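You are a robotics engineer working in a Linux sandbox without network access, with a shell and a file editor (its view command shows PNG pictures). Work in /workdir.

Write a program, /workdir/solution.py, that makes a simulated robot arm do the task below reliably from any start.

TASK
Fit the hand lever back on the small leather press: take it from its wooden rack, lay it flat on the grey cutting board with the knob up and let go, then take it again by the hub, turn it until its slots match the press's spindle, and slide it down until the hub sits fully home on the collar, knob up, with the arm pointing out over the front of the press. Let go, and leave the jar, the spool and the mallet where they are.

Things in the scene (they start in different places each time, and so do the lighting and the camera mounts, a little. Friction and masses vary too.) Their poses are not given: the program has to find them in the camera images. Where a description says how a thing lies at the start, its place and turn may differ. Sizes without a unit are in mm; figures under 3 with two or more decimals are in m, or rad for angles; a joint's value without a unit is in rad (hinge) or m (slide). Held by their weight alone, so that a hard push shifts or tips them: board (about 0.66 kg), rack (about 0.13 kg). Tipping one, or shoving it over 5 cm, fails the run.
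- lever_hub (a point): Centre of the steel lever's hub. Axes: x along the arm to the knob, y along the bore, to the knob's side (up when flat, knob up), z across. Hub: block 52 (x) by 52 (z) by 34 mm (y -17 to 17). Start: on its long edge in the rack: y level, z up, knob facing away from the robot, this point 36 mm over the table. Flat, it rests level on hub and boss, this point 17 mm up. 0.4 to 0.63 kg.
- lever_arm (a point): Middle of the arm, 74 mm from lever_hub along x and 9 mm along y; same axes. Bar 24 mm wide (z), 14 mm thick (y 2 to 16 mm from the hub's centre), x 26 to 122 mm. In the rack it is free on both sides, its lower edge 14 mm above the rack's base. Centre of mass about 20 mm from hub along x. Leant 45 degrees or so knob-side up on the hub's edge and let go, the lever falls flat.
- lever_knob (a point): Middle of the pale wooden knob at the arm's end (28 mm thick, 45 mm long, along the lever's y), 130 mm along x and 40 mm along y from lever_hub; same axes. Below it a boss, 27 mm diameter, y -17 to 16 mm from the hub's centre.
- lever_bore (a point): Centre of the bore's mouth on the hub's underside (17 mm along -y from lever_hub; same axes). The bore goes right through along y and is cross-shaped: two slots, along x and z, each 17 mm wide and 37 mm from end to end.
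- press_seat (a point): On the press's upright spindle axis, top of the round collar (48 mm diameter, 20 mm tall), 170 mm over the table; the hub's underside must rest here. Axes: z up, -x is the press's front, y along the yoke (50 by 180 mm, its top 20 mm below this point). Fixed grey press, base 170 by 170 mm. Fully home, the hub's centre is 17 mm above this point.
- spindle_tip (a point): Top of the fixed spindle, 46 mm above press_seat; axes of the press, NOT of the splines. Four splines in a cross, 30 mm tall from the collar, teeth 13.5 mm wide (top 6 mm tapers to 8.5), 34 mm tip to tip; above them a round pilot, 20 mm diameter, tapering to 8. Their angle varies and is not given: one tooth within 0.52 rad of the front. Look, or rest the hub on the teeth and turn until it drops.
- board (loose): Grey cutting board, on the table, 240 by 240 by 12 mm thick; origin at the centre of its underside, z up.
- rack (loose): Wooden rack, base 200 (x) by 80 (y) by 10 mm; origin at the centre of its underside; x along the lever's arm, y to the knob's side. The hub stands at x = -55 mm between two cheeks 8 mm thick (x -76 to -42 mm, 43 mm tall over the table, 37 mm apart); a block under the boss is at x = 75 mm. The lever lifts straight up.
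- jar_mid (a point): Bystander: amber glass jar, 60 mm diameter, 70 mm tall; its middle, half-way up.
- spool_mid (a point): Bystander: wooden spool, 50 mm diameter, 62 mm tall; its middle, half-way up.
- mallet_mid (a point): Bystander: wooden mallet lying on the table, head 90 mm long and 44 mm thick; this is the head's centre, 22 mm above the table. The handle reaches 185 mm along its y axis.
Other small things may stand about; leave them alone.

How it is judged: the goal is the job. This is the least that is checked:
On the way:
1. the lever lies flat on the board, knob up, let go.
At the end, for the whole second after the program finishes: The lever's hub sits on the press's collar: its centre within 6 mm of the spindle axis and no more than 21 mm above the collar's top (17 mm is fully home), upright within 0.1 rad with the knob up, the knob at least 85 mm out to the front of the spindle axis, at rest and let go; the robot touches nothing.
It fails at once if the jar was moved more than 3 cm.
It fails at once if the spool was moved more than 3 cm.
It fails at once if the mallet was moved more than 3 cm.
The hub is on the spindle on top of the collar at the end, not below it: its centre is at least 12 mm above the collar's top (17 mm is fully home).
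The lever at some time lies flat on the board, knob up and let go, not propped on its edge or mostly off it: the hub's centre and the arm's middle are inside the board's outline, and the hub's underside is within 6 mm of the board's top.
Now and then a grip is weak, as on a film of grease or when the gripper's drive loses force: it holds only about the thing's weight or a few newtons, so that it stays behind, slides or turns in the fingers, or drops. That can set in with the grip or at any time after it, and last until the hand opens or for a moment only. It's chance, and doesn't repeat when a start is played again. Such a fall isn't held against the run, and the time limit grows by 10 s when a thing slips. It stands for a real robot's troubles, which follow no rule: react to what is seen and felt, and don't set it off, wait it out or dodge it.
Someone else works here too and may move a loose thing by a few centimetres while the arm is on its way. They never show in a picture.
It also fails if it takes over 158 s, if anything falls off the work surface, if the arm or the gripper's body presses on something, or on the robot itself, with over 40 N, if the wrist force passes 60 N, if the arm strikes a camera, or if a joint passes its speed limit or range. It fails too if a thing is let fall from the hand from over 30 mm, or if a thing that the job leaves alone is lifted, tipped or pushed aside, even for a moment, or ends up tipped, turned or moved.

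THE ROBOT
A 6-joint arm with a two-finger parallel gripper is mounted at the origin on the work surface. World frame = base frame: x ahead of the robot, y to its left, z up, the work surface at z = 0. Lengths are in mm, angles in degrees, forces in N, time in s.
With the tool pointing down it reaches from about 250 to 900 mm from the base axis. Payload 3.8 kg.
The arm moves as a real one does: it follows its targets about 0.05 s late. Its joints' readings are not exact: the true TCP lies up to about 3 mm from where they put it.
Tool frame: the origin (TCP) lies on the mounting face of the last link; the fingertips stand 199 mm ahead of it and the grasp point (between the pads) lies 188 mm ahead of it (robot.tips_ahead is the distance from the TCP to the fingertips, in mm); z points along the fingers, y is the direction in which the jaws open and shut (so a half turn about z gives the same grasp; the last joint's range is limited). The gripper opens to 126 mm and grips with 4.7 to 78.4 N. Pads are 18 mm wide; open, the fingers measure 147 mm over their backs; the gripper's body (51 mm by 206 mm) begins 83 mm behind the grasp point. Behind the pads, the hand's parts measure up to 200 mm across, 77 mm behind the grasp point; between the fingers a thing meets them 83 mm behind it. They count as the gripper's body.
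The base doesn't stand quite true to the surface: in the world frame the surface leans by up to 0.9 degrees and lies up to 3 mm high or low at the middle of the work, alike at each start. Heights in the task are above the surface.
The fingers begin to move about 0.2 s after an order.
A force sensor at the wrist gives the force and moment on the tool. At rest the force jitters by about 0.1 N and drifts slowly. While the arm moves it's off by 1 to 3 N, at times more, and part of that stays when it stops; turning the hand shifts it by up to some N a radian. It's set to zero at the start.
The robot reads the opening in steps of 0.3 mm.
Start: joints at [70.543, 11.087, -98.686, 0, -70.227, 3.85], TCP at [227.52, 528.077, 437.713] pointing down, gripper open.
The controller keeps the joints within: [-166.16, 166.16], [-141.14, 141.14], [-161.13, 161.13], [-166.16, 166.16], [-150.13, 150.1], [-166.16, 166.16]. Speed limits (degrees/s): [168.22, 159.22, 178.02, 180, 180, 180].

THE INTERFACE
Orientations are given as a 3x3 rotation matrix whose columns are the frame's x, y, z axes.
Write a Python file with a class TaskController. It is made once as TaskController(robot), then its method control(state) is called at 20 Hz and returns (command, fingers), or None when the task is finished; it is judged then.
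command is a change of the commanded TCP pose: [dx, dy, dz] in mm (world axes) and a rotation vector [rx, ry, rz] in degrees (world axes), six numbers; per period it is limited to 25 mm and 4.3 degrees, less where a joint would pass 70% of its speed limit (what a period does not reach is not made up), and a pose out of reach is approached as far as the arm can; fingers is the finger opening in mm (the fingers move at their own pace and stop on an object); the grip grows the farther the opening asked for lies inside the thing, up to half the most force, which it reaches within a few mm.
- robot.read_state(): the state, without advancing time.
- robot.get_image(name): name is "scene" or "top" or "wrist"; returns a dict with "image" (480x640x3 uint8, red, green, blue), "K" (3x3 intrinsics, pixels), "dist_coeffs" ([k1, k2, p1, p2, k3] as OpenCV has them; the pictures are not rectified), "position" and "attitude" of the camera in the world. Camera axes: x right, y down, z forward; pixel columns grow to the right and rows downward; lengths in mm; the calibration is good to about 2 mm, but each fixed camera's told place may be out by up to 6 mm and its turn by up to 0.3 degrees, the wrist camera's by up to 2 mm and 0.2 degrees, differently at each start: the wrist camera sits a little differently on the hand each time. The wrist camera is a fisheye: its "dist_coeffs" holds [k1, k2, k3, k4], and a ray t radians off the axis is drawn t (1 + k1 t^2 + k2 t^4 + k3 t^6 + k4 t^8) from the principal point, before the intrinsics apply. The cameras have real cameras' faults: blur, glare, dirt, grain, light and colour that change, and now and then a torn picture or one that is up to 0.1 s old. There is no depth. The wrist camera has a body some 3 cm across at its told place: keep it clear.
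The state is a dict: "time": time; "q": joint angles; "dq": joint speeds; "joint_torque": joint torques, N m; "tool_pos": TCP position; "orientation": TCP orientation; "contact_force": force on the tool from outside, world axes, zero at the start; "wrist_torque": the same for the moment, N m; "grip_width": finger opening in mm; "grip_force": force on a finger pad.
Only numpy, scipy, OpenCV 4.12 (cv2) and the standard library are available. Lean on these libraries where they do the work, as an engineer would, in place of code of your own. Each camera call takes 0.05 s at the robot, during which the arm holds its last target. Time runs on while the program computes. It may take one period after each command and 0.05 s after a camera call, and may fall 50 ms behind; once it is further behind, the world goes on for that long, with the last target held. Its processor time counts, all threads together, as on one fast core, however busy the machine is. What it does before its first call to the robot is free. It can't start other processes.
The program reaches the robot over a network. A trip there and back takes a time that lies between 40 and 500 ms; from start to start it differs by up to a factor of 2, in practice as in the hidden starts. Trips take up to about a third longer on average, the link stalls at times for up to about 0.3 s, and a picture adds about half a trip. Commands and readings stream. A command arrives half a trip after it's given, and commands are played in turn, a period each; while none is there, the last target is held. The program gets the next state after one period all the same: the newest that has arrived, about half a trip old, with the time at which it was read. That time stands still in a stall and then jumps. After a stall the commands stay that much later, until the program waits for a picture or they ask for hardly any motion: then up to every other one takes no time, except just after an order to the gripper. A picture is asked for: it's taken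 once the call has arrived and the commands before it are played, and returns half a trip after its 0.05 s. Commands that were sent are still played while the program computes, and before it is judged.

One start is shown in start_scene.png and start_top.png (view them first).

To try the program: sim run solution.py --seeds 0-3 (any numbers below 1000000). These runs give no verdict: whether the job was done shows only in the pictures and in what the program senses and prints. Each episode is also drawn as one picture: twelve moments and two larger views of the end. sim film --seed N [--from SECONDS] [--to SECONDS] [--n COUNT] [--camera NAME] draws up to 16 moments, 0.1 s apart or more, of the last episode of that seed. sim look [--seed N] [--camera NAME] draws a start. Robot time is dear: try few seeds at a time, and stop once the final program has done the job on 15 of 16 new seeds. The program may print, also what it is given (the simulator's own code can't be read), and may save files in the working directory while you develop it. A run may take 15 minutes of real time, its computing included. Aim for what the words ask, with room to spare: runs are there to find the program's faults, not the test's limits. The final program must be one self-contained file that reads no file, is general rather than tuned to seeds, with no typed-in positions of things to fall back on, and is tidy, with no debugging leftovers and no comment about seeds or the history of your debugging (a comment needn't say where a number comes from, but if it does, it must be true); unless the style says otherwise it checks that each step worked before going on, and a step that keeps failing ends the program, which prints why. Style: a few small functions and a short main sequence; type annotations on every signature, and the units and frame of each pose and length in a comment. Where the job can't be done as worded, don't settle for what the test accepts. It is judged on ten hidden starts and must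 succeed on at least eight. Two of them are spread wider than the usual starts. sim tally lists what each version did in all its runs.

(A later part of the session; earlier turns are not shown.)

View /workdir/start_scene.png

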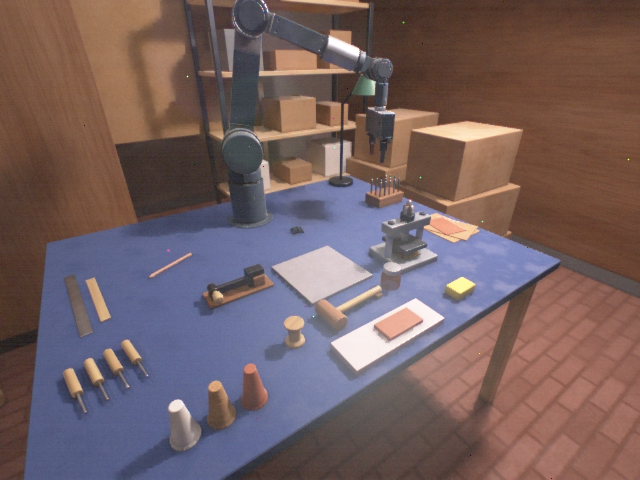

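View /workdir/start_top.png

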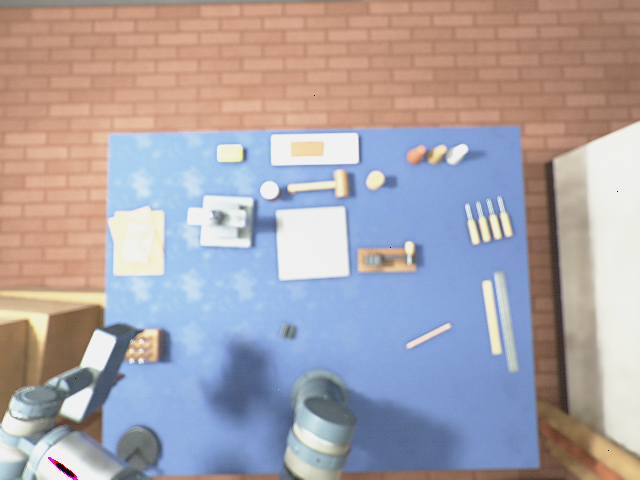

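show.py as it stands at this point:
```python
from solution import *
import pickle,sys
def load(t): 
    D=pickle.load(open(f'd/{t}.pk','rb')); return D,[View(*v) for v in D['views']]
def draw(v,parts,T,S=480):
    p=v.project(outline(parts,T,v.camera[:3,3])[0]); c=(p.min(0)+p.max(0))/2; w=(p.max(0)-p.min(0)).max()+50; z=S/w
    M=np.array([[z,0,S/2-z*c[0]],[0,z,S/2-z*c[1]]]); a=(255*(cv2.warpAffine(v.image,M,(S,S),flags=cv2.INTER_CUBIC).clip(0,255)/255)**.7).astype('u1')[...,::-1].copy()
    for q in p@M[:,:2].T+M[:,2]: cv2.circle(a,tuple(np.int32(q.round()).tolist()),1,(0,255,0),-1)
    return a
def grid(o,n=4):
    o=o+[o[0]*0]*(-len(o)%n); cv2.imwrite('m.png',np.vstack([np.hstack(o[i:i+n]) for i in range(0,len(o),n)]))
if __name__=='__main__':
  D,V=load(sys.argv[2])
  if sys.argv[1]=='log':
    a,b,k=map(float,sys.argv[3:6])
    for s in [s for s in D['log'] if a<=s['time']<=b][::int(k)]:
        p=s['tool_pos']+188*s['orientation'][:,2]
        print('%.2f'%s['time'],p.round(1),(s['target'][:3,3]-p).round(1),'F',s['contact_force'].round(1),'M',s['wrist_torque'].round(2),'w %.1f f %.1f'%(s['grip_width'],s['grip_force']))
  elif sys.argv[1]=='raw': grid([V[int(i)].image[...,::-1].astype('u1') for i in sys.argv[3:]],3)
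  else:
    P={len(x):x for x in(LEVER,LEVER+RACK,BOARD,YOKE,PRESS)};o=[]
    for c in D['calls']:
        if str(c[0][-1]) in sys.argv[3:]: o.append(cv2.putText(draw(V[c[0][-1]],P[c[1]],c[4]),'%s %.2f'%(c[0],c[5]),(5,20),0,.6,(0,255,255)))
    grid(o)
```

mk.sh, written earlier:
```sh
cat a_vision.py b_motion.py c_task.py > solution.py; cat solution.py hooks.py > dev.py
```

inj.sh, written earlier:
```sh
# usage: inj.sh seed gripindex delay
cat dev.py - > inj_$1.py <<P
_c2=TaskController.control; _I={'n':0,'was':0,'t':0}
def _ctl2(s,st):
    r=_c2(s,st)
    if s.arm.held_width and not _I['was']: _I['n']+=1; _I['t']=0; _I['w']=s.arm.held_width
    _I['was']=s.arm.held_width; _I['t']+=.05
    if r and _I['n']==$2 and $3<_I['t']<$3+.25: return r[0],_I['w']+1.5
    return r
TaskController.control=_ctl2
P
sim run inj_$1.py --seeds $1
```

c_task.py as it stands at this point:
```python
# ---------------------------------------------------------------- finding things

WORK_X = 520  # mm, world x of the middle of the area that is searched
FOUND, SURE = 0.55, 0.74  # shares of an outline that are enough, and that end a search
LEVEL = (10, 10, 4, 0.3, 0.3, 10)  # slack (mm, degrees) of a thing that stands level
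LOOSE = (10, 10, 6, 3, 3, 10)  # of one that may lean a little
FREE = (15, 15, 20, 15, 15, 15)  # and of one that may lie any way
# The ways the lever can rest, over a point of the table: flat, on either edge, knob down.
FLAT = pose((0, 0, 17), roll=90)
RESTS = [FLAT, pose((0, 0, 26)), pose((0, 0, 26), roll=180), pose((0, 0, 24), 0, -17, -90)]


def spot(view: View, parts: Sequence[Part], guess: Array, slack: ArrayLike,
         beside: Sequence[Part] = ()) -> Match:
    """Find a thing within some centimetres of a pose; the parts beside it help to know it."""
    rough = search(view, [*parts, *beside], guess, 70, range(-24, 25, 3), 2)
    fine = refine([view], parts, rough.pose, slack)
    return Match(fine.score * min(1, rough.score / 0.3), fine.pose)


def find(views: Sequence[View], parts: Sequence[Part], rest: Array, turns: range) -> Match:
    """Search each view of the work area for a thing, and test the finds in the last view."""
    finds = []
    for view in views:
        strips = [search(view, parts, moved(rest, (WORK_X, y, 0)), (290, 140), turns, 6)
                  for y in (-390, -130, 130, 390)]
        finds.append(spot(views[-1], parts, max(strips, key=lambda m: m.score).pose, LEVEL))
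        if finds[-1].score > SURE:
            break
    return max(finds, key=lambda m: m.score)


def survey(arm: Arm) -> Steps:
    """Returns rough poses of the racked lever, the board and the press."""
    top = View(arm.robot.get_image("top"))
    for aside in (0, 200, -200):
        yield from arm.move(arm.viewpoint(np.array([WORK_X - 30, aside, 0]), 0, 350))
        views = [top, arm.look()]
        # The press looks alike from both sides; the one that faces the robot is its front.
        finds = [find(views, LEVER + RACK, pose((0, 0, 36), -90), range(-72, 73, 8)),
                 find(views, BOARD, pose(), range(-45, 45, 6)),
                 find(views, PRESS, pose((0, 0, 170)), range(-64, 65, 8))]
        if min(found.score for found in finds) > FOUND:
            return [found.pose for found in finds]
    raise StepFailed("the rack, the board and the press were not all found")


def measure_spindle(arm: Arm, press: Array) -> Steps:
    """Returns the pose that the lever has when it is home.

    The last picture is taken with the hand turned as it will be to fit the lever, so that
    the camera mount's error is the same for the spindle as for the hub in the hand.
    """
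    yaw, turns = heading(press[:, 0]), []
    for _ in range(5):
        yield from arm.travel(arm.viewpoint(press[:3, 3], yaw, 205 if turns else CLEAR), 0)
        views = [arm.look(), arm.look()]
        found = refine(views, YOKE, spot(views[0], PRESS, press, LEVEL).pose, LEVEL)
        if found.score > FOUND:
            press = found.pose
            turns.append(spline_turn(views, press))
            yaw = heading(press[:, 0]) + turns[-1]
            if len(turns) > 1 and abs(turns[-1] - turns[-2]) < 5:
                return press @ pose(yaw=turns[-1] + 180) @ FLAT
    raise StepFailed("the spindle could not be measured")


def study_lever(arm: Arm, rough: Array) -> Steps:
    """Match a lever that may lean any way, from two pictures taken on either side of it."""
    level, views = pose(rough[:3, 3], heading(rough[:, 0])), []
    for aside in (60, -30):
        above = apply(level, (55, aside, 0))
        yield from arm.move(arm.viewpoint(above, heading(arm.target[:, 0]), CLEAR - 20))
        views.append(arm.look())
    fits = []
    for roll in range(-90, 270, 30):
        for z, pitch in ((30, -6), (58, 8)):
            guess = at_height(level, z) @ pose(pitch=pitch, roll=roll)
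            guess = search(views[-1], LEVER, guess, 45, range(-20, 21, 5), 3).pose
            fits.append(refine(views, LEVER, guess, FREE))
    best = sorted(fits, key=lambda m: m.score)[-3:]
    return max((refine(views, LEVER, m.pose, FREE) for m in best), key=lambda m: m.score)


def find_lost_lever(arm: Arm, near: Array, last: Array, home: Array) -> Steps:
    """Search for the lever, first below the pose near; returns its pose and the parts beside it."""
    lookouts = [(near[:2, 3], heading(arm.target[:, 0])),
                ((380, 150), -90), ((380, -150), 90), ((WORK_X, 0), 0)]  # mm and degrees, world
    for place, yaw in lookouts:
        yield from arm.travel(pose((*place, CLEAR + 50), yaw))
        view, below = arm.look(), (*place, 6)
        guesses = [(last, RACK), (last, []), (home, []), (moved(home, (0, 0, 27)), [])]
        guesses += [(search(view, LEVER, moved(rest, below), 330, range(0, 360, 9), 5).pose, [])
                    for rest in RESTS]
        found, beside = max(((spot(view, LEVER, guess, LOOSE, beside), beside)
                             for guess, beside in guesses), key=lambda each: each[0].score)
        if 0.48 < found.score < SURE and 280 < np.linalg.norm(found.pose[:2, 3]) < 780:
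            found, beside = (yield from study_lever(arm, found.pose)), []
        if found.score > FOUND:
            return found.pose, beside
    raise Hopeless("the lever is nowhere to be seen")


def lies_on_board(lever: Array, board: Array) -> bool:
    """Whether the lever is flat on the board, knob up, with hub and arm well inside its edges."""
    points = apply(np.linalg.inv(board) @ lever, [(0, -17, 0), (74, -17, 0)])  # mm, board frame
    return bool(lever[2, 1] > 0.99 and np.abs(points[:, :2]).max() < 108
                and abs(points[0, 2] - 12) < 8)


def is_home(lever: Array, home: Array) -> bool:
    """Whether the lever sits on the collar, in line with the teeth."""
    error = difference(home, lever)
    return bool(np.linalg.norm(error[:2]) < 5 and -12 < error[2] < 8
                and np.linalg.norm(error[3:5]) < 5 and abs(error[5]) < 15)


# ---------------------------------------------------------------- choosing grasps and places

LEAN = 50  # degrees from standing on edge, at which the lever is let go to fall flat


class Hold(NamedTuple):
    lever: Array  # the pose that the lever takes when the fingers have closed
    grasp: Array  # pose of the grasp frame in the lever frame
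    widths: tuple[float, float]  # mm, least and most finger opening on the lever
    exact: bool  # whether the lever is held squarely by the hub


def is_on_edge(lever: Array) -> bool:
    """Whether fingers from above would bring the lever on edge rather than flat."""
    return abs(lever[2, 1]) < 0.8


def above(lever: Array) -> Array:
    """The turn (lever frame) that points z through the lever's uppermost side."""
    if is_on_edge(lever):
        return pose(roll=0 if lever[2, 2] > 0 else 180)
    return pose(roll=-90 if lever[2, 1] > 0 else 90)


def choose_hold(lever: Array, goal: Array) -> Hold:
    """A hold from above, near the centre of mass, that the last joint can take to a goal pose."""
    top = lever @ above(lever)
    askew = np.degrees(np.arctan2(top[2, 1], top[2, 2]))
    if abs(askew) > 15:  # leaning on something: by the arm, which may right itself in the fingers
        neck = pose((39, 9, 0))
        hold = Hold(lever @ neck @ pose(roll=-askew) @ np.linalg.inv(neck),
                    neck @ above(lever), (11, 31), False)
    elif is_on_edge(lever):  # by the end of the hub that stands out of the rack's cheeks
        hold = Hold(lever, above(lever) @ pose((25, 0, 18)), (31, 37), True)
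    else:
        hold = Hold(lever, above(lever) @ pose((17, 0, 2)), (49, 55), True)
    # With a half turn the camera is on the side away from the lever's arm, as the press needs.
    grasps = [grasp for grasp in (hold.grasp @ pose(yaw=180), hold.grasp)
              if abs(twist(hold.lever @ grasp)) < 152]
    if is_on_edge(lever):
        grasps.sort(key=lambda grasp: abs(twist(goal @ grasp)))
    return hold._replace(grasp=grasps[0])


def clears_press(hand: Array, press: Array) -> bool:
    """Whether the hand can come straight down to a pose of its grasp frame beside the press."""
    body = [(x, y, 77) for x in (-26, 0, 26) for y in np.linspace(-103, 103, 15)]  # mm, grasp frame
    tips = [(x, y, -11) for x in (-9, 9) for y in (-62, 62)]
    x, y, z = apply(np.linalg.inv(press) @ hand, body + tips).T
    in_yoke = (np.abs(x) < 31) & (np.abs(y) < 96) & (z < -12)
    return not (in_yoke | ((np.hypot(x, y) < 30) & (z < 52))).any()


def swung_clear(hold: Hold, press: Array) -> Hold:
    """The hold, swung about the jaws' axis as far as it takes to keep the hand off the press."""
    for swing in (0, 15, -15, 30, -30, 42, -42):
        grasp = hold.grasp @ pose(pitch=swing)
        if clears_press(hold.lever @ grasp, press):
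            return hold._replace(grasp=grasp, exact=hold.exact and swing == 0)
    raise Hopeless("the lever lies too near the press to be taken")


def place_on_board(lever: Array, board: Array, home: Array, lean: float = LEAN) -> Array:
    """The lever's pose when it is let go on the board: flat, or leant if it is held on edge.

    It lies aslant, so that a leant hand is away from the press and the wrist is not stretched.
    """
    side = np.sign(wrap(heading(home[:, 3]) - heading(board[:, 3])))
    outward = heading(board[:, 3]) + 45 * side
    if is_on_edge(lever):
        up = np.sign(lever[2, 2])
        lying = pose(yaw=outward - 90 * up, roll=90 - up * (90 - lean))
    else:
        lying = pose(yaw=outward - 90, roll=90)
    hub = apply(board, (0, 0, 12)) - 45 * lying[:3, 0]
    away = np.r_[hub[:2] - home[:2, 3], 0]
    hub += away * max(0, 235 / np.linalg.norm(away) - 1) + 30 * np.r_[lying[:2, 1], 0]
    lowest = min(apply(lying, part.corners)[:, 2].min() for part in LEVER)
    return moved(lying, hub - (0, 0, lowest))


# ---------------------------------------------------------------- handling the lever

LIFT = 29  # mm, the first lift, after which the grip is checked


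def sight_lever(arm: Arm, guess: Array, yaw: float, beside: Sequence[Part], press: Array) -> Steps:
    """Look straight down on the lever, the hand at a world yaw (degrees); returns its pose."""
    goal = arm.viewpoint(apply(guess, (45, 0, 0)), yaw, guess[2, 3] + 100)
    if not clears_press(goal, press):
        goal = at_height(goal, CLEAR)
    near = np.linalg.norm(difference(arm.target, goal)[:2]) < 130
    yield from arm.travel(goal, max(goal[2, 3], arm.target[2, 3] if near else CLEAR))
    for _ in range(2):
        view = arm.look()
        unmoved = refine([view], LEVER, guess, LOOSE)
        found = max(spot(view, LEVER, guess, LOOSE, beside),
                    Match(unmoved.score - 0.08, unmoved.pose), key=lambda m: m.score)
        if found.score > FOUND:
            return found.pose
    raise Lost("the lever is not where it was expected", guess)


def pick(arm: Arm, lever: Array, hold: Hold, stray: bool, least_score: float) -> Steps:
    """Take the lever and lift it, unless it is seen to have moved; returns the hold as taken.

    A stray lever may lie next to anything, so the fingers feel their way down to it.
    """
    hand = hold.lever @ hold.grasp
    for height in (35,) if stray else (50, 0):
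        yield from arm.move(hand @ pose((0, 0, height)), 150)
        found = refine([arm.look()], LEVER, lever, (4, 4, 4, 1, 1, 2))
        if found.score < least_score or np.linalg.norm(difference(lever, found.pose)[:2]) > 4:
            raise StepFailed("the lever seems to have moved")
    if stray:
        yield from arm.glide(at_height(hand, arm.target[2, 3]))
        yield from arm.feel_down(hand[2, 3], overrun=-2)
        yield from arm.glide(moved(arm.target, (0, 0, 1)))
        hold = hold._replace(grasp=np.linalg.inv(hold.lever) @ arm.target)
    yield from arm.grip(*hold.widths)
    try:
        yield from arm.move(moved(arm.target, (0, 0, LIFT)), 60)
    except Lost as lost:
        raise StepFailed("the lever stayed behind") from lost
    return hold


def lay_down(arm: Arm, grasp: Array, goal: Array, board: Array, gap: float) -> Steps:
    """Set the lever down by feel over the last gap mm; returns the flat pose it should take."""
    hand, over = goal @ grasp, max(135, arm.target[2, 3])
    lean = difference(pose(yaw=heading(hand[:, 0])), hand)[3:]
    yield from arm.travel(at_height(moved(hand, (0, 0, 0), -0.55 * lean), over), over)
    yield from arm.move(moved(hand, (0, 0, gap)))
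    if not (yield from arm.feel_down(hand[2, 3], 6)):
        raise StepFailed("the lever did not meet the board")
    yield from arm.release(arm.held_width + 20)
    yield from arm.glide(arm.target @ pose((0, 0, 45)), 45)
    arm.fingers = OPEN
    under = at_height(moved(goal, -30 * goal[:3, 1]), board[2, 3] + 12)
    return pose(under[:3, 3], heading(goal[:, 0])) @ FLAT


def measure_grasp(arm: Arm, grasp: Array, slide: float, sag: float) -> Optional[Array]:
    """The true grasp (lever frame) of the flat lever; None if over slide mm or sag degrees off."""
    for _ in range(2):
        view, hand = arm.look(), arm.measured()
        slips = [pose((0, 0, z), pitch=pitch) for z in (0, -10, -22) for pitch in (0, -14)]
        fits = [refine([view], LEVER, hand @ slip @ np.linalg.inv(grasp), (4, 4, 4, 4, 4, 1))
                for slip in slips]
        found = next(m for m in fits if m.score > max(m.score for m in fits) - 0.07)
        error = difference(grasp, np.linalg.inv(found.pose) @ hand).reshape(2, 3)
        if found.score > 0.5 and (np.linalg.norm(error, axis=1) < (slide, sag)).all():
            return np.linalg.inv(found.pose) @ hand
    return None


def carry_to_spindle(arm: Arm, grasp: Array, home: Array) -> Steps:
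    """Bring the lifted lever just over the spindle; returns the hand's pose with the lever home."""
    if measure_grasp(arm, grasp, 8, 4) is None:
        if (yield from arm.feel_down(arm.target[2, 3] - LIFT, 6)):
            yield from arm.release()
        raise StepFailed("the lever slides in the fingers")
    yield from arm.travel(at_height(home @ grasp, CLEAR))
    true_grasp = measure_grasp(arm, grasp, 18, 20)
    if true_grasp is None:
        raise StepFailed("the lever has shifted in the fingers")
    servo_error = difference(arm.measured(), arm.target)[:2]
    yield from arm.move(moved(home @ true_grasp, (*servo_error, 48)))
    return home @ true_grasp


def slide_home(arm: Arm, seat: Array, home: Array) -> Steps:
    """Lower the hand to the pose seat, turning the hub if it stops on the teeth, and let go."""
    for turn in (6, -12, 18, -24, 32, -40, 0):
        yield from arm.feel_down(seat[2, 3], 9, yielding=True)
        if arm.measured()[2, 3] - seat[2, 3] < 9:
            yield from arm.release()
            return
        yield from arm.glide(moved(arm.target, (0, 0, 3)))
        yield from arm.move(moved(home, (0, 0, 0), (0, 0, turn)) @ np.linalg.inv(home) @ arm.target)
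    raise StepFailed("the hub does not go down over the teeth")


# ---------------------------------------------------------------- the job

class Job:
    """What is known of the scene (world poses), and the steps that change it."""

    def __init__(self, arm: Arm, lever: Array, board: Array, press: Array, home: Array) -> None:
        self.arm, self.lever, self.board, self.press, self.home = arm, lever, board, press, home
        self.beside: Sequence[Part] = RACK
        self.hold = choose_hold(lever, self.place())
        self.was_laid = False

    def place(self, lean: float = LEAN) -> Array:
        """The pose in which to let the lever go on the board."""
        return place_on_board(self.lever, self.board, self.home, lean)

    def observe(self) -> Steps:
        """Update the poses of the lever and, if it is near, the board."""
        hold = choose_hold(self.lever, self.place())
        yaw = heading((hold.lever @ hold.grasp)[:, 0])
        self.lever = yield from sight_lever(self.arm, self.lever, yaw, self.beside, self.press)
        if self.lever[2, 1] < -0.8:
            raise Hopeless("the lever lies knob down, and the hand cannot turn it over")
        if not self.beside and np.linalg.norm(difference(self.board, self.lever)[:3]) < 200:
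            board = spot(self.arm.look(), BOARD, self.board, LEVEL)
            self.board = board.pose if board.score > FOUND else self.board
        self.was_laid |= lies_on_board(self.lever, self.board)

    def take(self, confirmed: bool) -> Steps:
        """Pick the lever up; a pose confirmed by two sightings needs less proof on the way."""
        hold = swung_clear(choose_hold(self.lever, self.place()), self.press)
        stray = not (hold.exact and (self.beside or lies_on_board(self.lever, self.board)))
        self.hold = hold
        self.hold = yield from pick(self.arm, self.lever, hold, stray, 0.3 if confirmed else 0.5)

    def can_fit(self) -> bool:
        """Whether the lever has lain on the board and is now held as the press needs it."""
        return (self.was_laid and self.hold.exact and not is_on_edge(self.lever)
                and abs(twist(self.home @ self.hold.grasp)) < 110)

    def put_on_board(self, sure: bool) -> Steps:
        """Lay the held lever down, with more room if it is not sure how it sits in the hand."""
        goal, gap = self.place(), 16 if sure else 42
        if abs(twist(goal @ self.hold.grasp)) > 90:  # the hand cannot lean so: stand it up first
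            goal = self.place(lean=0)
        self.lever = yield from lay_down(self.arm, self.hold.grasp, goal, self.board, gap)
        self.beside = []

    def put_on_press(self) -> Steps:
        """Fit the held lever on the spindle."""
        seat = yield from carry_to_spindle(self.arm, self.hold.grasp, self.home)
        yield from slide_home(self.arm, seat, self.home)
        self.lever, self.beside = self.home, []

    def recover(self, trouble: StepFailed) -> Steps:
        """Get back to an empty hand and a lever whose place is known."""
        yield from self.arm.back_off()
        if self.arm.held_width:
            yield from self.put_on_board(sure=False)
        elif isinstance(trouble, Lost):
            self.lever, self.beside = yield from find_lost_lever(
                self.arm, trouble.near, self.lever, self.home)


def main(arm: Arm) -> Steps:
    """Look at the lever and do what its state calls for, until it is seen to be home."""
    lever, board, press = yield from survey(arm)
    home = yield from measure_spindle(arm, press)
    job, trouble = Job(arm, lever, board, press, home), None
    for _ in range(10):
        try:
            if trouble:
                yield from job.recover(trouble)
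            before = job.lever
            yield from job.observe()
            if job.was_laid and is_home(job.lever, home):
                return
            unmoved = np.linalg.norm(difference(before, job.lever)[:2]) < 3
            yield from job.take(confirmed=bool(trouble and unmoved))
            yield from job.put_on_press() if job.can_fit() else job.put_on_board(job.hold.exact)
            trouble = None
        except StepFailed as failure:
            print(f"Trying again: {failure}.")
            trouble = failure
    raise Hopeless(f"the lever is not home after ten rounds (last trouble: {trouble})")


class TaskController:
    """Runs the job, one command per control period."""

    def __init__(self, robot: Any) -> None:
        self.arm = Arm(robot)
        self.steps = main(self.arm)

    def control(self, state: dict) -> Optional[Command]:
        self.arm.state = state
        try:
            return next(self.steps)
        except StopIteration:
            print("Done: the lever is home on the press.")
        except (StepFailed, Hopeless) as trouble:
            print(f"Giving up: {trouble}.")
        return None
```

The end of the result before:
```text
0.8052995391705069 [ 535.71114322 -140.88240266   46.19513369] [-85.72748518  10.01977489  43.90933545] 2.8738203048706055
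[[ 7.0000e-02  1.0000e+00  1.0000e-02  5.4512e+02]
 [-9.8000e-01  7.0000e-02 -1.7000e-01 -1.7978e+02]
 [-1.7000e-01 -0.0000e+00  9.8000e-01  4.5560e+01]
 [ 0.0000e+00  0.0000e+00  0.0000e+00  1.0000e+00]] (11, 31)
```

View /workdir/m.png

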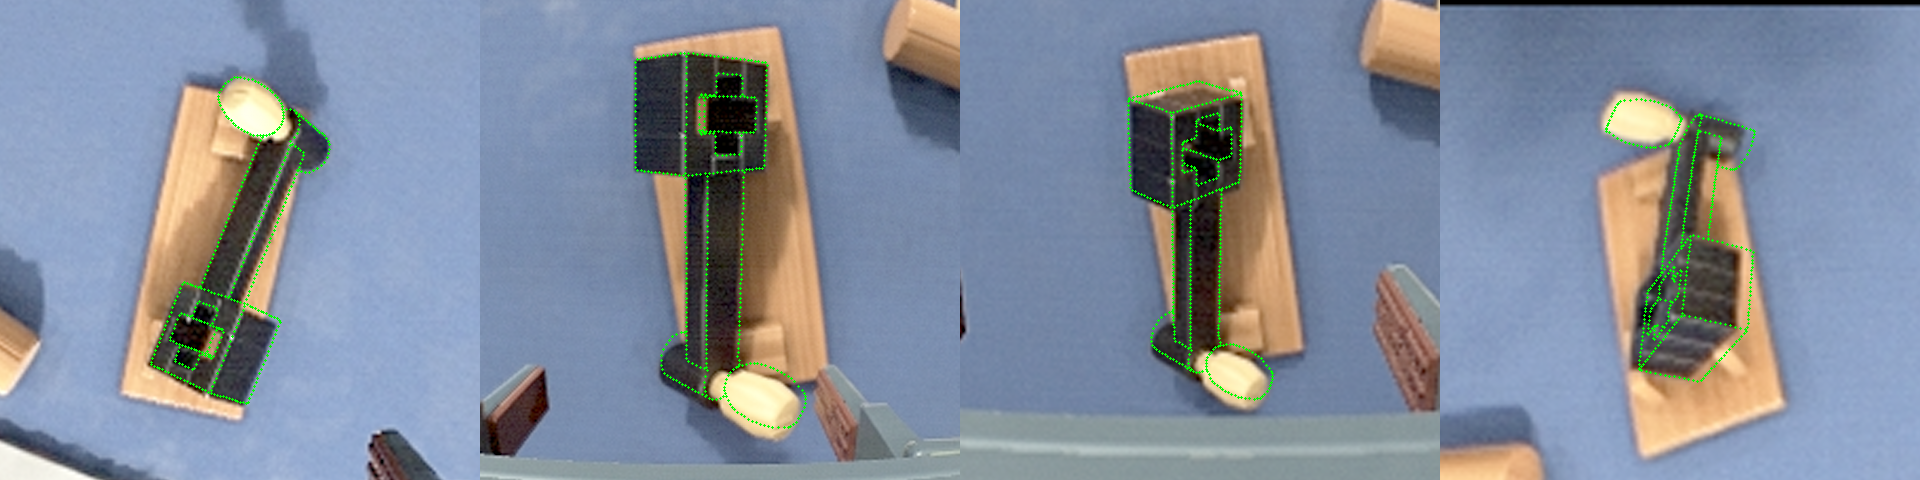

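```bash
cd /workdir; python3 - <<'E'
s=open('c_task.py').read()
a=s.index('def find_lost_lever');b=s.index('def lies_on_board')
s=s[:a]+'''def find_lost_lever(arm: Arm, near: Array, last: Array, beside: Sequence[Part],
                    home: Array) -> Steps:
    """Search where the lever last lay, on the spindle and all round; returns its pose."""
    lookouts = [(near[:2, 3], heading(arm.target[:, 0])),
                ((380, 150), -90), ((380, -150), 90), ((WORK_X, 0), 0)]  # mm and degrees, world
    for place, yaw in lookouts:
        yield from arm.travel(pose((*place, CLEAR + 50), yaw))
        view, below = arm.look(), (*place, 6)
        guesses = [last, home, moved(home, (0, 0, 27))]
        guesses += [search(view, LEVER, moved(rest, below), 330, range(0, 360, 9), 5).pose
                    for rest in RESTS]
        found = max(spot(view, LEVER, last, LOOSE, beside),
                    *(spot(view, LEVER, guess, LOOSE) for guess in guesses), key=lambda m: m.score)
        if 0.48 < found.score < SURE and 280 < np.linalg.norm(found.pose[:2, 3]) < 780:
            found = yield from study_lever(arm, found.pose)
        if found.score > FOUND:
            return found.pose
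    raise Hopeless("the lever is nowhere to be seen")


'''+s[b:]
s=s.replace('''            self.lever, self.beside = yield from find_lost_lever(
                self.arm, trouble.near, self.lever, self.home)
''','''            last = self.lever
            self.lever = yield from find_lost_lever(self.arm, trouble.near, last, self.beside,
                                                    self.home)
            if np.linalg.norm(difference(last, self.lever)) > 14:
                self.beside = []
''').replace("    fits = []\n    for roll","    fits = [refine(views, LEVER, rough, FREE)]\n    for roll")
open('c_task.py','w').write(s)
E
sh mk.sh; sh inj.sh 34 1 2.0; sh inj.sh 35 1 2.3; sh inj.sh 32 2 3.3
```

```text
seed 34: ran (112.56 s, 5.93 s of it while the program computed)
  peaks (forces smoothed over 0.04 s; joint_speed as a share of its limit): {'wrist_N': 12.46, 'joint_speed': 0.47}
  printed:
    tag 9324
    31.7 Trying again: the lever slipped out of the fingers.
    109.7 Done: the lever is home on the press.
seed 34 drawn, picture: /workdir/pics/film_17_34.png
1 run
seed 35: ran (134.12 s, 9.35 s of it while the program computed)
  peaks (forces smoothed over 0.04 s; joint_speed as a share of its limit): {'wrist_N': 31.43, 'joint_speed': 0.42}; upsets: ['board was moved 22 mm at 17.2 s']
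  printed:
    tag 4953
    31.4 Trying again: the lever slipped out of the fingers.
    131.4 Done: the lever is home on the press.
seed 35 drawn, picture: /workdir/pics/film_18_35.png
1 run
seed 32: stopped at 158.01 s: out of time (158.01 s, 31.62 s of it while the program computed)
  peaks (forces smoothed over 0.04 s; joint_speed as a share of its limit): {'wrist_N': 15.6, 'joint_speed': 0.64}
  printed:
    tag 3082
    63.0 Trying again: the lever slipped out of the fingers.
    100.3 Trying again: the lever is not where it was expected.
    120.8 Trying again: the lever is not where it was expected.
seed 32 drawn, picture: /workdir/pics/film_19_32.png
1 run
```

```bash
cd /workdir; for t in 4953 3082; do sed -n '/PRINT/,$p' d/$t.txt | grep -e '<' -e PRINT| grep -v -e grip -e release; echo; done; python3 - <<'E'
from show import *
o=[]
for t,ii in(('4953',(9,12,14)),('3082',(14,17,20))):
    D,V=load(t);o+=[V[i].image[...,::-1].astype('u1') for i in ii]
    F=np.array([s['contact_force'] for s in D['log']]);n=np.linalg.norm(F,axis=1);print(t,'peak',n.max().round(),D['log'][n.argmax()]['time'])
grid(o,3)
E
```

View /workdir/m.png

```text
31.4 v8 PRINT Trying again: the lever slipped out of the fingers.
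43.7 v11 < study_lever 0.85 606.1 240.5 45.7 / -102.6 8.7 46.7
43.7 v11 < find_lost_lever 606.1 240.5 45.7 / -102.6 8.7 46.7
51.4 v12 < sight_lever 607.0 240.4 43.7 / -102.7 7.9 46.3
65.5 v13 < feel_down False
68.8 v13 < pick 604.1 240.1 50.2 / -102.7 7.9 0.0; 38.9 9.0 0.6 / 180.0 0.0 0.0; 11; 31; False
90.2 v13 < feel_down True
93.3 v13 < lay_down 551.7 -51.7 27.8 / -143.6 0.0 90.0
97.8 v14 < sight_lever 563.8 -67.5 27.6 / -143.8 -1.2 90.4
108.3 v17 < pick 563.8 -67.5 27.6 / -143.8 -1.2 90.4; 17.0 2.0 0.0 / 180.0 0.0 90.0; 49; 55; True
115.1 v19 < carry_to_spindle 410.2 -369.9 188.6 / 44.2 0.4 -0.6
127.3 v19 < feel_down True
128.8 v19 < slide_home None
131.4 v20 < sight_lever 422.4 -357.9 189.0 / -136.1 0.5 89.6
131.4 v20 PRINT Done: the lever is home on the press.

63.0 v13 PRINT Trying again: the lever slipped out of the fingers.
89.0 v18 < study_lever 0.55 515.0 175.1 6.2 / 100.6 -18.4 -6.0
89.0 v18 < find_lost_lever 515.0 175.1 6.2 / 100.6 -18.4 -6.0
100.3 v20 PRINT Trying again: the lever is not where it was expected.
113.7 v23 < study_lever 0.56 520.8 169.3 84.6 / 96.0 11.8 -1.1
113.7 v23 < find_lost_lever 520.8 169.3 84.6 / 96.0 11.8 -1.1
120.8 v25 PRINT Trying again: the lever is not where it was expected.
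133.7 v28 < study_lever 0.54 525.6 168.7 85.8 / 96.3 11.7 1.2

4953 peak 30.0 92.3083
3082 peak 16.0 41.7583
```

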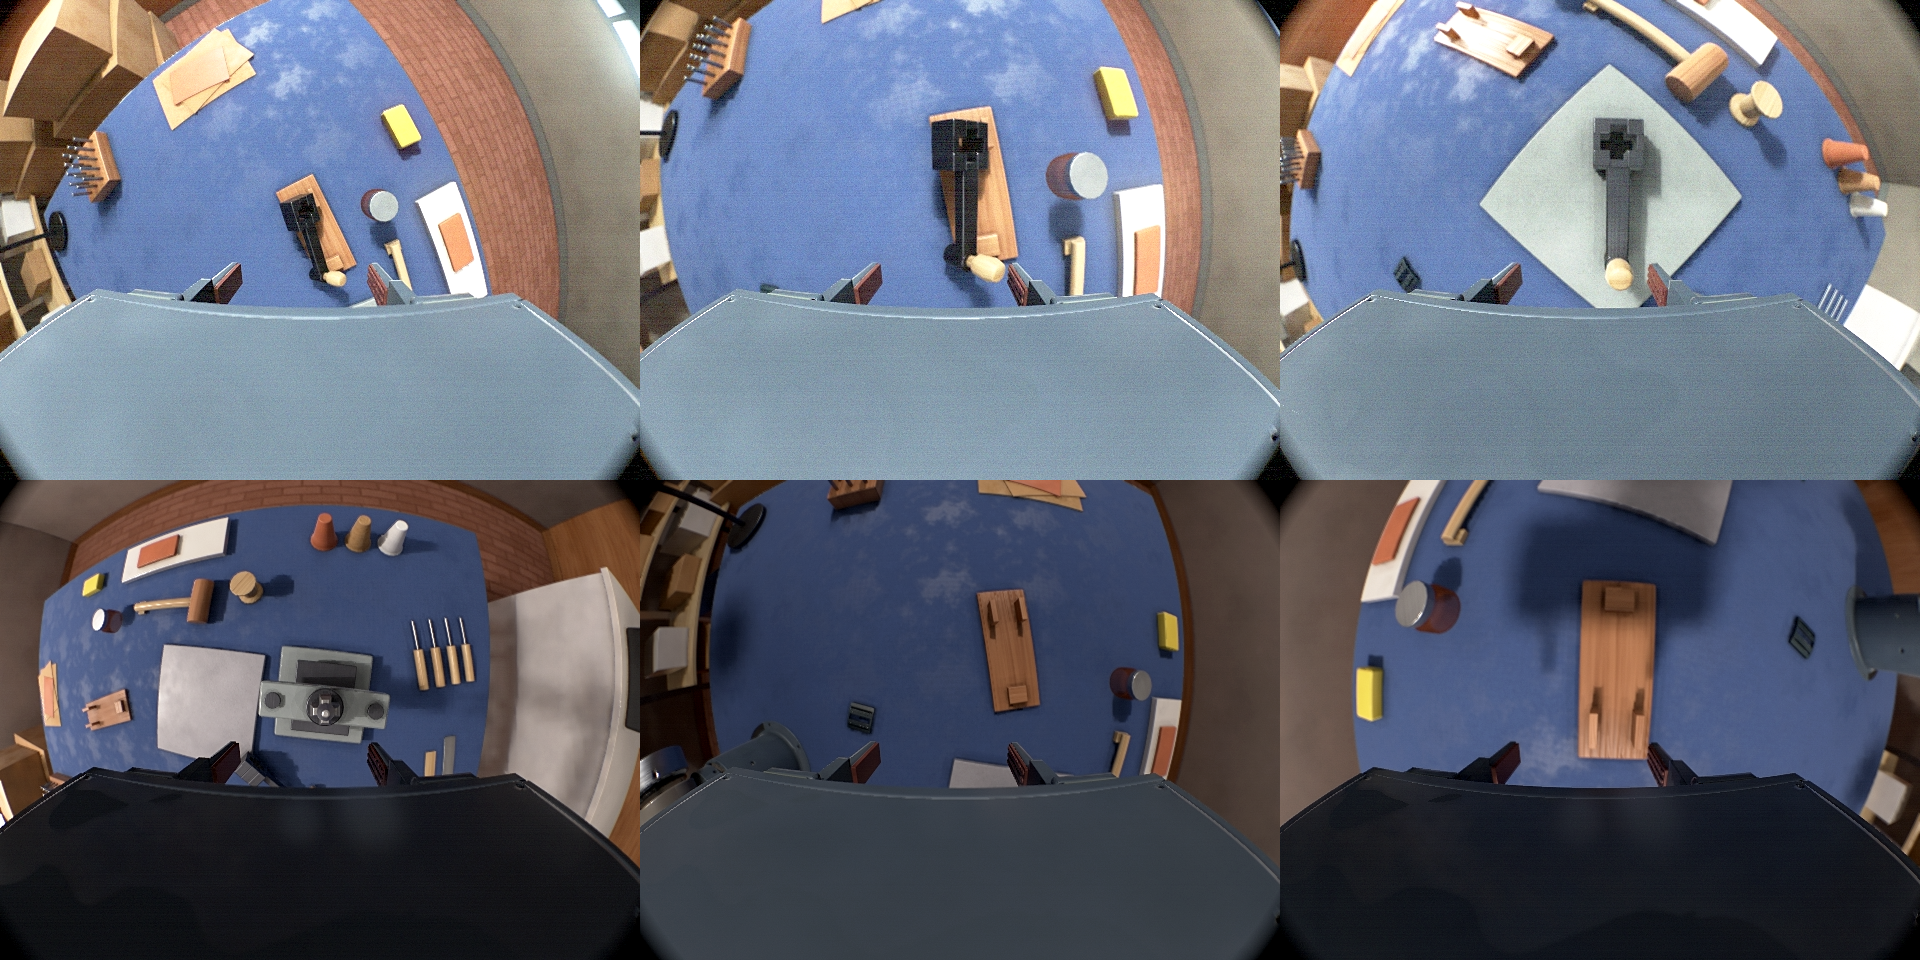

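```bash
cd /workdir; sed -n '/PRINT/,$p' d/3082.txt | grep -e ' v15 ' -e ' v16 '; python3 show.py log 4953 89.5 93.5 4; python3 show.py raw 3082 15 16 26
```

View /workdir/m.png

```text
72.8 v15   search 0.30 710.0 -100.0 23.0 / 81.0 0.0 90.0
72.8 v15   search 0.27 695.0 20.0 32.0 / -90.0 0.0 0.0
72.8 v15   search 0.26 675.0 -130.0 32.0 / -36.0 -0.0 180.0
72.8 v15   search 0.24 480.0 85.0 30.0 / 99.0 -17.0 -90.0
72.8 v15   search 0.03 465.7 -141.5 29.8 / -151.5 -1.4 89.6
72.8 v15   refine 0.18 464.9 -139.8 29.6 / -149.2 -1.5 89.3
72.8 v15   search 0.03 465.7 -141.5 29.8 / -151.5 -1.4 89.6
72.8 v15   refine 0.18 464.9 -139.8 29.6 / -149.2 -1.5 89.3
72.8 v15   search 0.00 578.6 -288.4 188.0 / -177.1 -0.7 90.0
72.8 v15   refine 0.00 578.6 -288.4 188.0 / -177.1 -0.7 90.0
72.8 v15   search 0.00 582.6 -294.4 215.0 / 173.9 -0.7 90.0
72.8 v15   refine 0.00 582.6 -294.4 215.0 / 173.9 -0.7 90.0
72.8 v15   search 0.20 722.0 -60.0 23.0 / 102.0 0.0 90.0
72.8 v15   refine 0.34 727.0 -64.3 24.1 / 102.7 -1.0 89.9
72.8 v15   search 0.21 733.0 26.0 32.0 / -105.0 0.0 0.0
72.8 v15   refine 0.41 727.0 25.3 30.5 / -101.3 1.0 -2.1
72.8 v15   search 0.27 681.0 -118.0 32.0 / -42.0 0.0 180.0
72.8 v15   refine 0.47 681.0 -117.2 32.1 / -43.7 -1.4 180.0
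72.8 v15   search 0.20 480.0 145.0 30.0 / 102.0 -17.0 -90.0
72.8 v15   refine 0.41 480.1 145.3 30.3 / 97.9 -17.2 -91.0
81.2 v16   search 0.24 705.0 -80.0 23.0 / 81.0 0.0 90.0
81.2 v16   search 0.28 710.0 25.0 32.0 / -99.0 0.0 0.0
81.2 v16   search 0.29 435.0 145.0 32.0 / 99.0 0.0 180.0
81.2 v16   search 0.25 710.0 105.0 30.0 / -99.0 -17.0 -90.0
81.2 v16   search 0.03 461.7 -143.5 29.8 / -148.5 -1.4 89.6
81.2 v16   refine 0.14 463.4 -138.3 28.9 / -146.9 -1.2 90.1
81.2 v16   search 0.03 461.7 -143.5 29.8 / -148.5 -1.4 89.6
81.2 v16   refine 0.14 463.4 -138.3 28.9 / -146.9 -1.2 90.1
81.2 v16   search 0.00 454.6 -286.4 188.0 / 155.9 -0.7 90.0
81.2 v16   refine 0.00 454.6 -286.4 188.0 / 155.9 -0.7 90.0
81.2 v16   search 0.00 570.6 -288.4 215.0 / 155.9 -0.7 90.0
81.2 v16   refine 0.00 570.6 -288.4 215.0 / 155.9 -0.7 90.0
81.2 v16   search 0.21 687.0 -90.0 23.0 / 90.0 0.0 90.0
81.2 v16   refine 0.39 687.1 -93.0 21.9 / 89.2 0.6 90.1
81.2 v16   search 0.22 710.0 29.0 32.0 / -99.0 0.0 0.0
81.2 v16   refine 0.43 708.6 31.4 32.0 / -98.4 0.1 -0.1
81.2 v16   search 0.23 467.0 149.0 32.0 / 99.0 0.0 180.0
81.2 v16   refine 0.75 469.4 144.1 31.3 / 99.0 -0.9 171.1
81.2 v16   search 0.19 726.0 35.0 30.0 / -111.0 -17.0 -90.0
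81.2 v16   refine 0.43 724.0 33.5 28.9 / -110.5 -17.7 -91.5
81.2 v16 > study_lever
89.57 [534.7 -94.1  38.2] [ 0.3 -0.5 -1.9] F [-3.   3.4 -6.1] M [1.26 1.1  0.03] w 24.8 f 39.2
89.76 [535.3 -94.   38.5] [-0.3 -0.6 -2.7] F [-3.1  3.2 -5.8] M [1.25 1.08 0.04] w 24.8 f 39.2
89.94 [535.5 -94.   38.6] [-0.6 -0.6 -2.6] F [-3.4  3.3 -6.3] M [1.25 1.08 0.04] w 24.8 f 39.2
90.17 [535.6 -94.4  37.6] [-0.7 -0.2 -2.1] F [-2.8  3.  -1.2] M [0.61 0.6  0.02] w 24.8 f 39.2
90.36 [536.2 -94.7  37.5] [-1.3  0.1  0.3] F [-4.7  3.5  4.9] M [ 0.39  0.61 -0.09] w 24.8 f 39.2
90.56 [536.2 -94.7  37.5] [-1.3  0.1  0.3] F [-4.7  3.6  5. ] M [ 0.38  0.58 -0.09] w 24.8 f 39.2
90.74 [536.2 -94.7  37.5] [-1.3  0.1  0.3] F [-4.6  3.6  4.7] M [ 0.39  0.6  -0.1 ] w 24.8 f 39.2
90.94 [536.3 -94.7  37.6] [-1.3  0.1  0.3] F [-2.7  4.4  4.6] M [0.62 0.34 0.03] w 24.8 f 39.2
91.17 [536.3 -94.7  37.6] [-1.3  0.1  0.3] F [-2.8  4.7  4.9] M [0.62 0.33 0.05] w 25.1 f 26.7
91.33 [536.3 -94.7  37.6] [-1.3  0.1  0.3] F [-2.8  4.   3.5] M [0.62 0.37 0.06] w 30.0 f 0.4
91.57 [537.3 -96.   40. ] [-2.3  1.4 -2.2] F [-0.7 -3.2 17.9] M [-2.58 -1.53 -0.21] w 37.9 f 9.5
91.73 [538.2 -97.   42.1] [-3.3  2.4 -4.2] F [-2.6 -4.9 28.3] M [-4.22 -2.15 -0.66] w 43.8 f 14.8
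91.94 [538.4 -97.   42.3] [-3.8  3.  -4. ] F [-2.7 -5.1 29. ] M [-4.33 -2.21 -0.64] w 44.4 f 15.1
92.17 [538.4 -97.   42.3] [-5.7  5.6 -1.2] F [-2.7 -5.2 28.9] M [-4.31 -2.22 -0.65] w 44.4 f 15.1
92.35 [538.4 -97.   42.3] [-9.4 10.7  4.1] F [-2.6 -5.  28.9] M [-4.32 -2.22 -0.65] w 44.4 f 15.1
92.56 [538.4 -96.9  42.5] [-14.3  17.1  10.7] F [-2.4 -3.2 19.4] M [-2.88 -1.39 -0.47] w 44.4 f 10.5
92.76 [536.8 -95.9  43.5] [-17.3  22.4  16.3] F [-3.   2.3 -1.3] M [0.67 0.5  0.06] w 44.7 f 0.1
92.89 [532.8 -91.3  45.4] [-16.7  22.3  19.1] F [-3.   3.  -1.5] M [0.73 0.57 0.03] w 44.7 f 0.0
93.14 [525.5 -79.1  52.4] [-10.9  12.1  14.1] F [-2.8  3.6 -1.7] M [0.71 0.55 0.05] w 44.7 f 0.0
93.37 [520.7 -72.4  60.1] [-6.2  5.6  6.9] F [-2.4  3.4 -1.5] M [0.74 0.56 0.05] w 44.7 f 0.0
```

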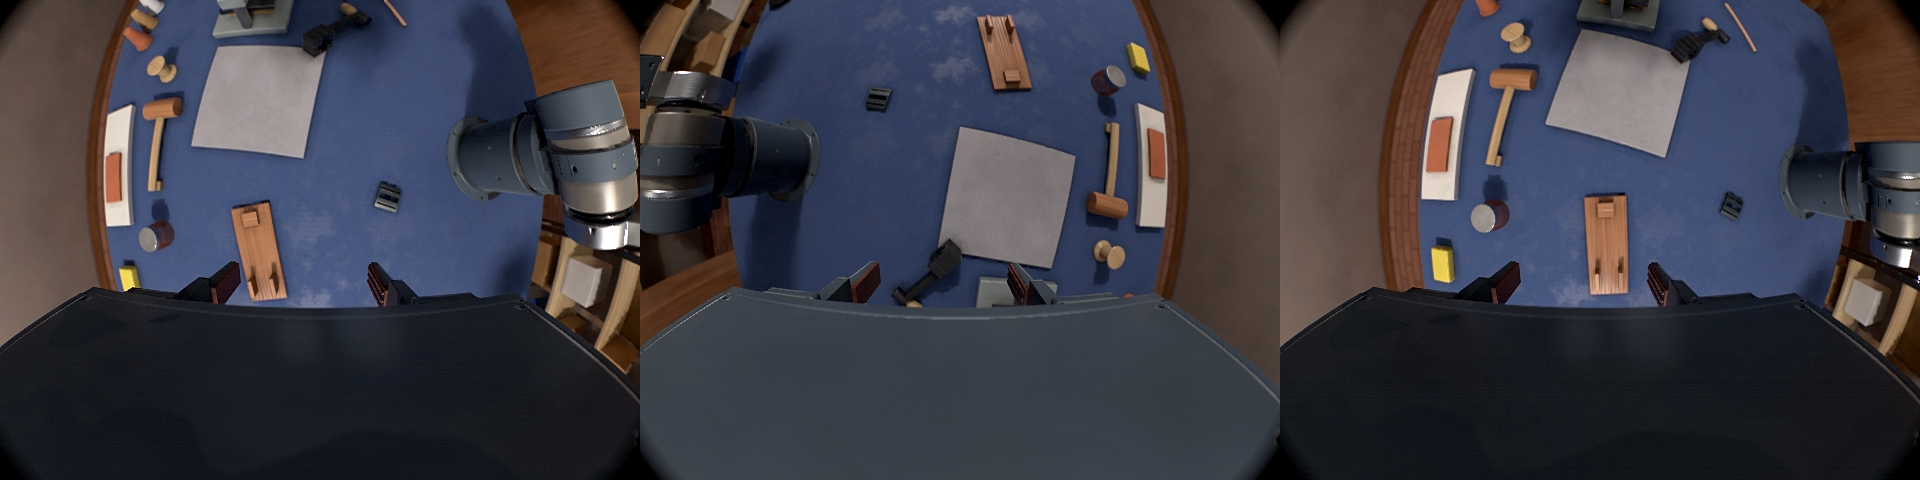

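```bash
cd /workdir; python3 - <<'E'
s=open('c_task.py').read()
a=s.index('    lookouts = ');b=s.index('        guesses = [last')
s=s[:a]+'''    site = near[:2, 3]
    lookouts = [(site, heading(arm.target[:, 0])), (0.75 * site, heading(site) + 70),
                ((WORK_X, 0), 0)]  # middle of the search (mm) and the hand's yaw (degrees), world
    for place, yaw in lookouts:
        hand = pose((*place, CLEAR + 40), yaw) @ pose((-160, 0, 0))  # out of its own blind side
        hand[:2, 3] *= np.clip(np.linalg.norm(hand[:2, 3]), 330, 780) / np.linalg.norm(hand[:2, 3])
        yield from arm.travel(hand)
        view, below = arm.look(), (*place, 6)
'''+s[b:]
s=s.replace('''        if found.score > FOUND:
            return found.pose
    raise Hopeless("the lever is nowhere''','''        if found.score > 0.64:
            return found.pose
    raise Hopeless("the lever is nowhere''')
s=s.replace('''            goal = self.place(lean=0)
''','''            goal = self.place(lean=0)
        elif 19 < self.arm.held_width < 31:  # held across the arm's corners, it leans already
            goal = self.place(lean=15)
''').replace("16 if sure else 42","16 if sure else 36")
open('c_task.py','w').write(s)
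E
sh mk.sh; sh inj.sh 32 2 3.3; sh inj.sh 35 1 2.3; sim run dev.py --seeds 40-43
```

```text
seed 32: ran (145.78 s, 7.07 s of it while the program computed)
  peaks (forces smoothed over 0.04 s; joint_speed as a share of its limit): {'wrist_N': 16.56, 'joint_speed': 0.4}
  printed:
    tag 3082
    62.9 Trying again: the lever slipped out of the fingers.
    143.0 Done: the lever is home on the press.
seed 32 drawn, picture: /workdir/pics/film_20_32.png
1 run
seed 35: ran (115.93 s, 5.75 s of it while the program computed)
  peaks (forces smoothed over 0.04 s; joint_speed as a share of its limit): {'wrist_N': 12.34, 'joint_speed': 0.42}; upsets: ['board was moved 22 mm at 17.2 s']
  printed:
    tag 4953
    31.3 Trying again: the lever slipped out of the fingers.
    113.2 Done: the lever is home on the press.
seed 35 drawn, picture: /workdir/pics/film_21_35.png
1 run
seed 40: ran (85.13 s, 3.26 s of it while the program computed)
  peaks (forces smoothed over 0.04 s; joint_speed as a share of its limit): {'wrist_N': 11.23, 'joint_speed': 0.4}
  printed:
    tag 3596
    82.4 Done: the lever is home on the press.
seed 41: ran (93.47 s, 3.52 s of it while the program computed)
  peaks (forces smoothed over 0.04 s; joint_speed as a share of its limit): {'wrist_N': 11.7, 'joint_speed': 0.52}; upsets: ['board was moved 15 mm at 15.6 s']
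  printed:
    tag 7954
    26.4 Trying again: the lever stayed behind.
    91.0 Done: the lever is home on the press.
seed 42: ran (75.67 s, 3.2 s of it while the program computed)
  peaks (forces smoothed over 0.04 s; joint_speed as a share of its limit): {'wrist_N': 21.71, 'joint_speed': 0.47}
  printed:
    tag 9046
    73.3 Done: the lever is home on the press.
seed 43: ran (82.01 s, 3.22 s of it while the program computed)
  peaks (forces smoothed over 0.04 s; joint_speed as a share of its limit): {'wrist_N': 18.27, 'joint_speed': 0.48}
  printed:
    tag 2985
    79.5 Done: the lever is home on the press.
seed 40 drawn, picture: /workdir/pics/film_25_40.png
seed 41 drawn, picture: /workdir/pics/film_25_41.png
seed 42 drawn, picture: /workdir/pics/film_25_42.png
seed 43 drawn, picture: /workdir/pics/film_25_43.png
4 run
```

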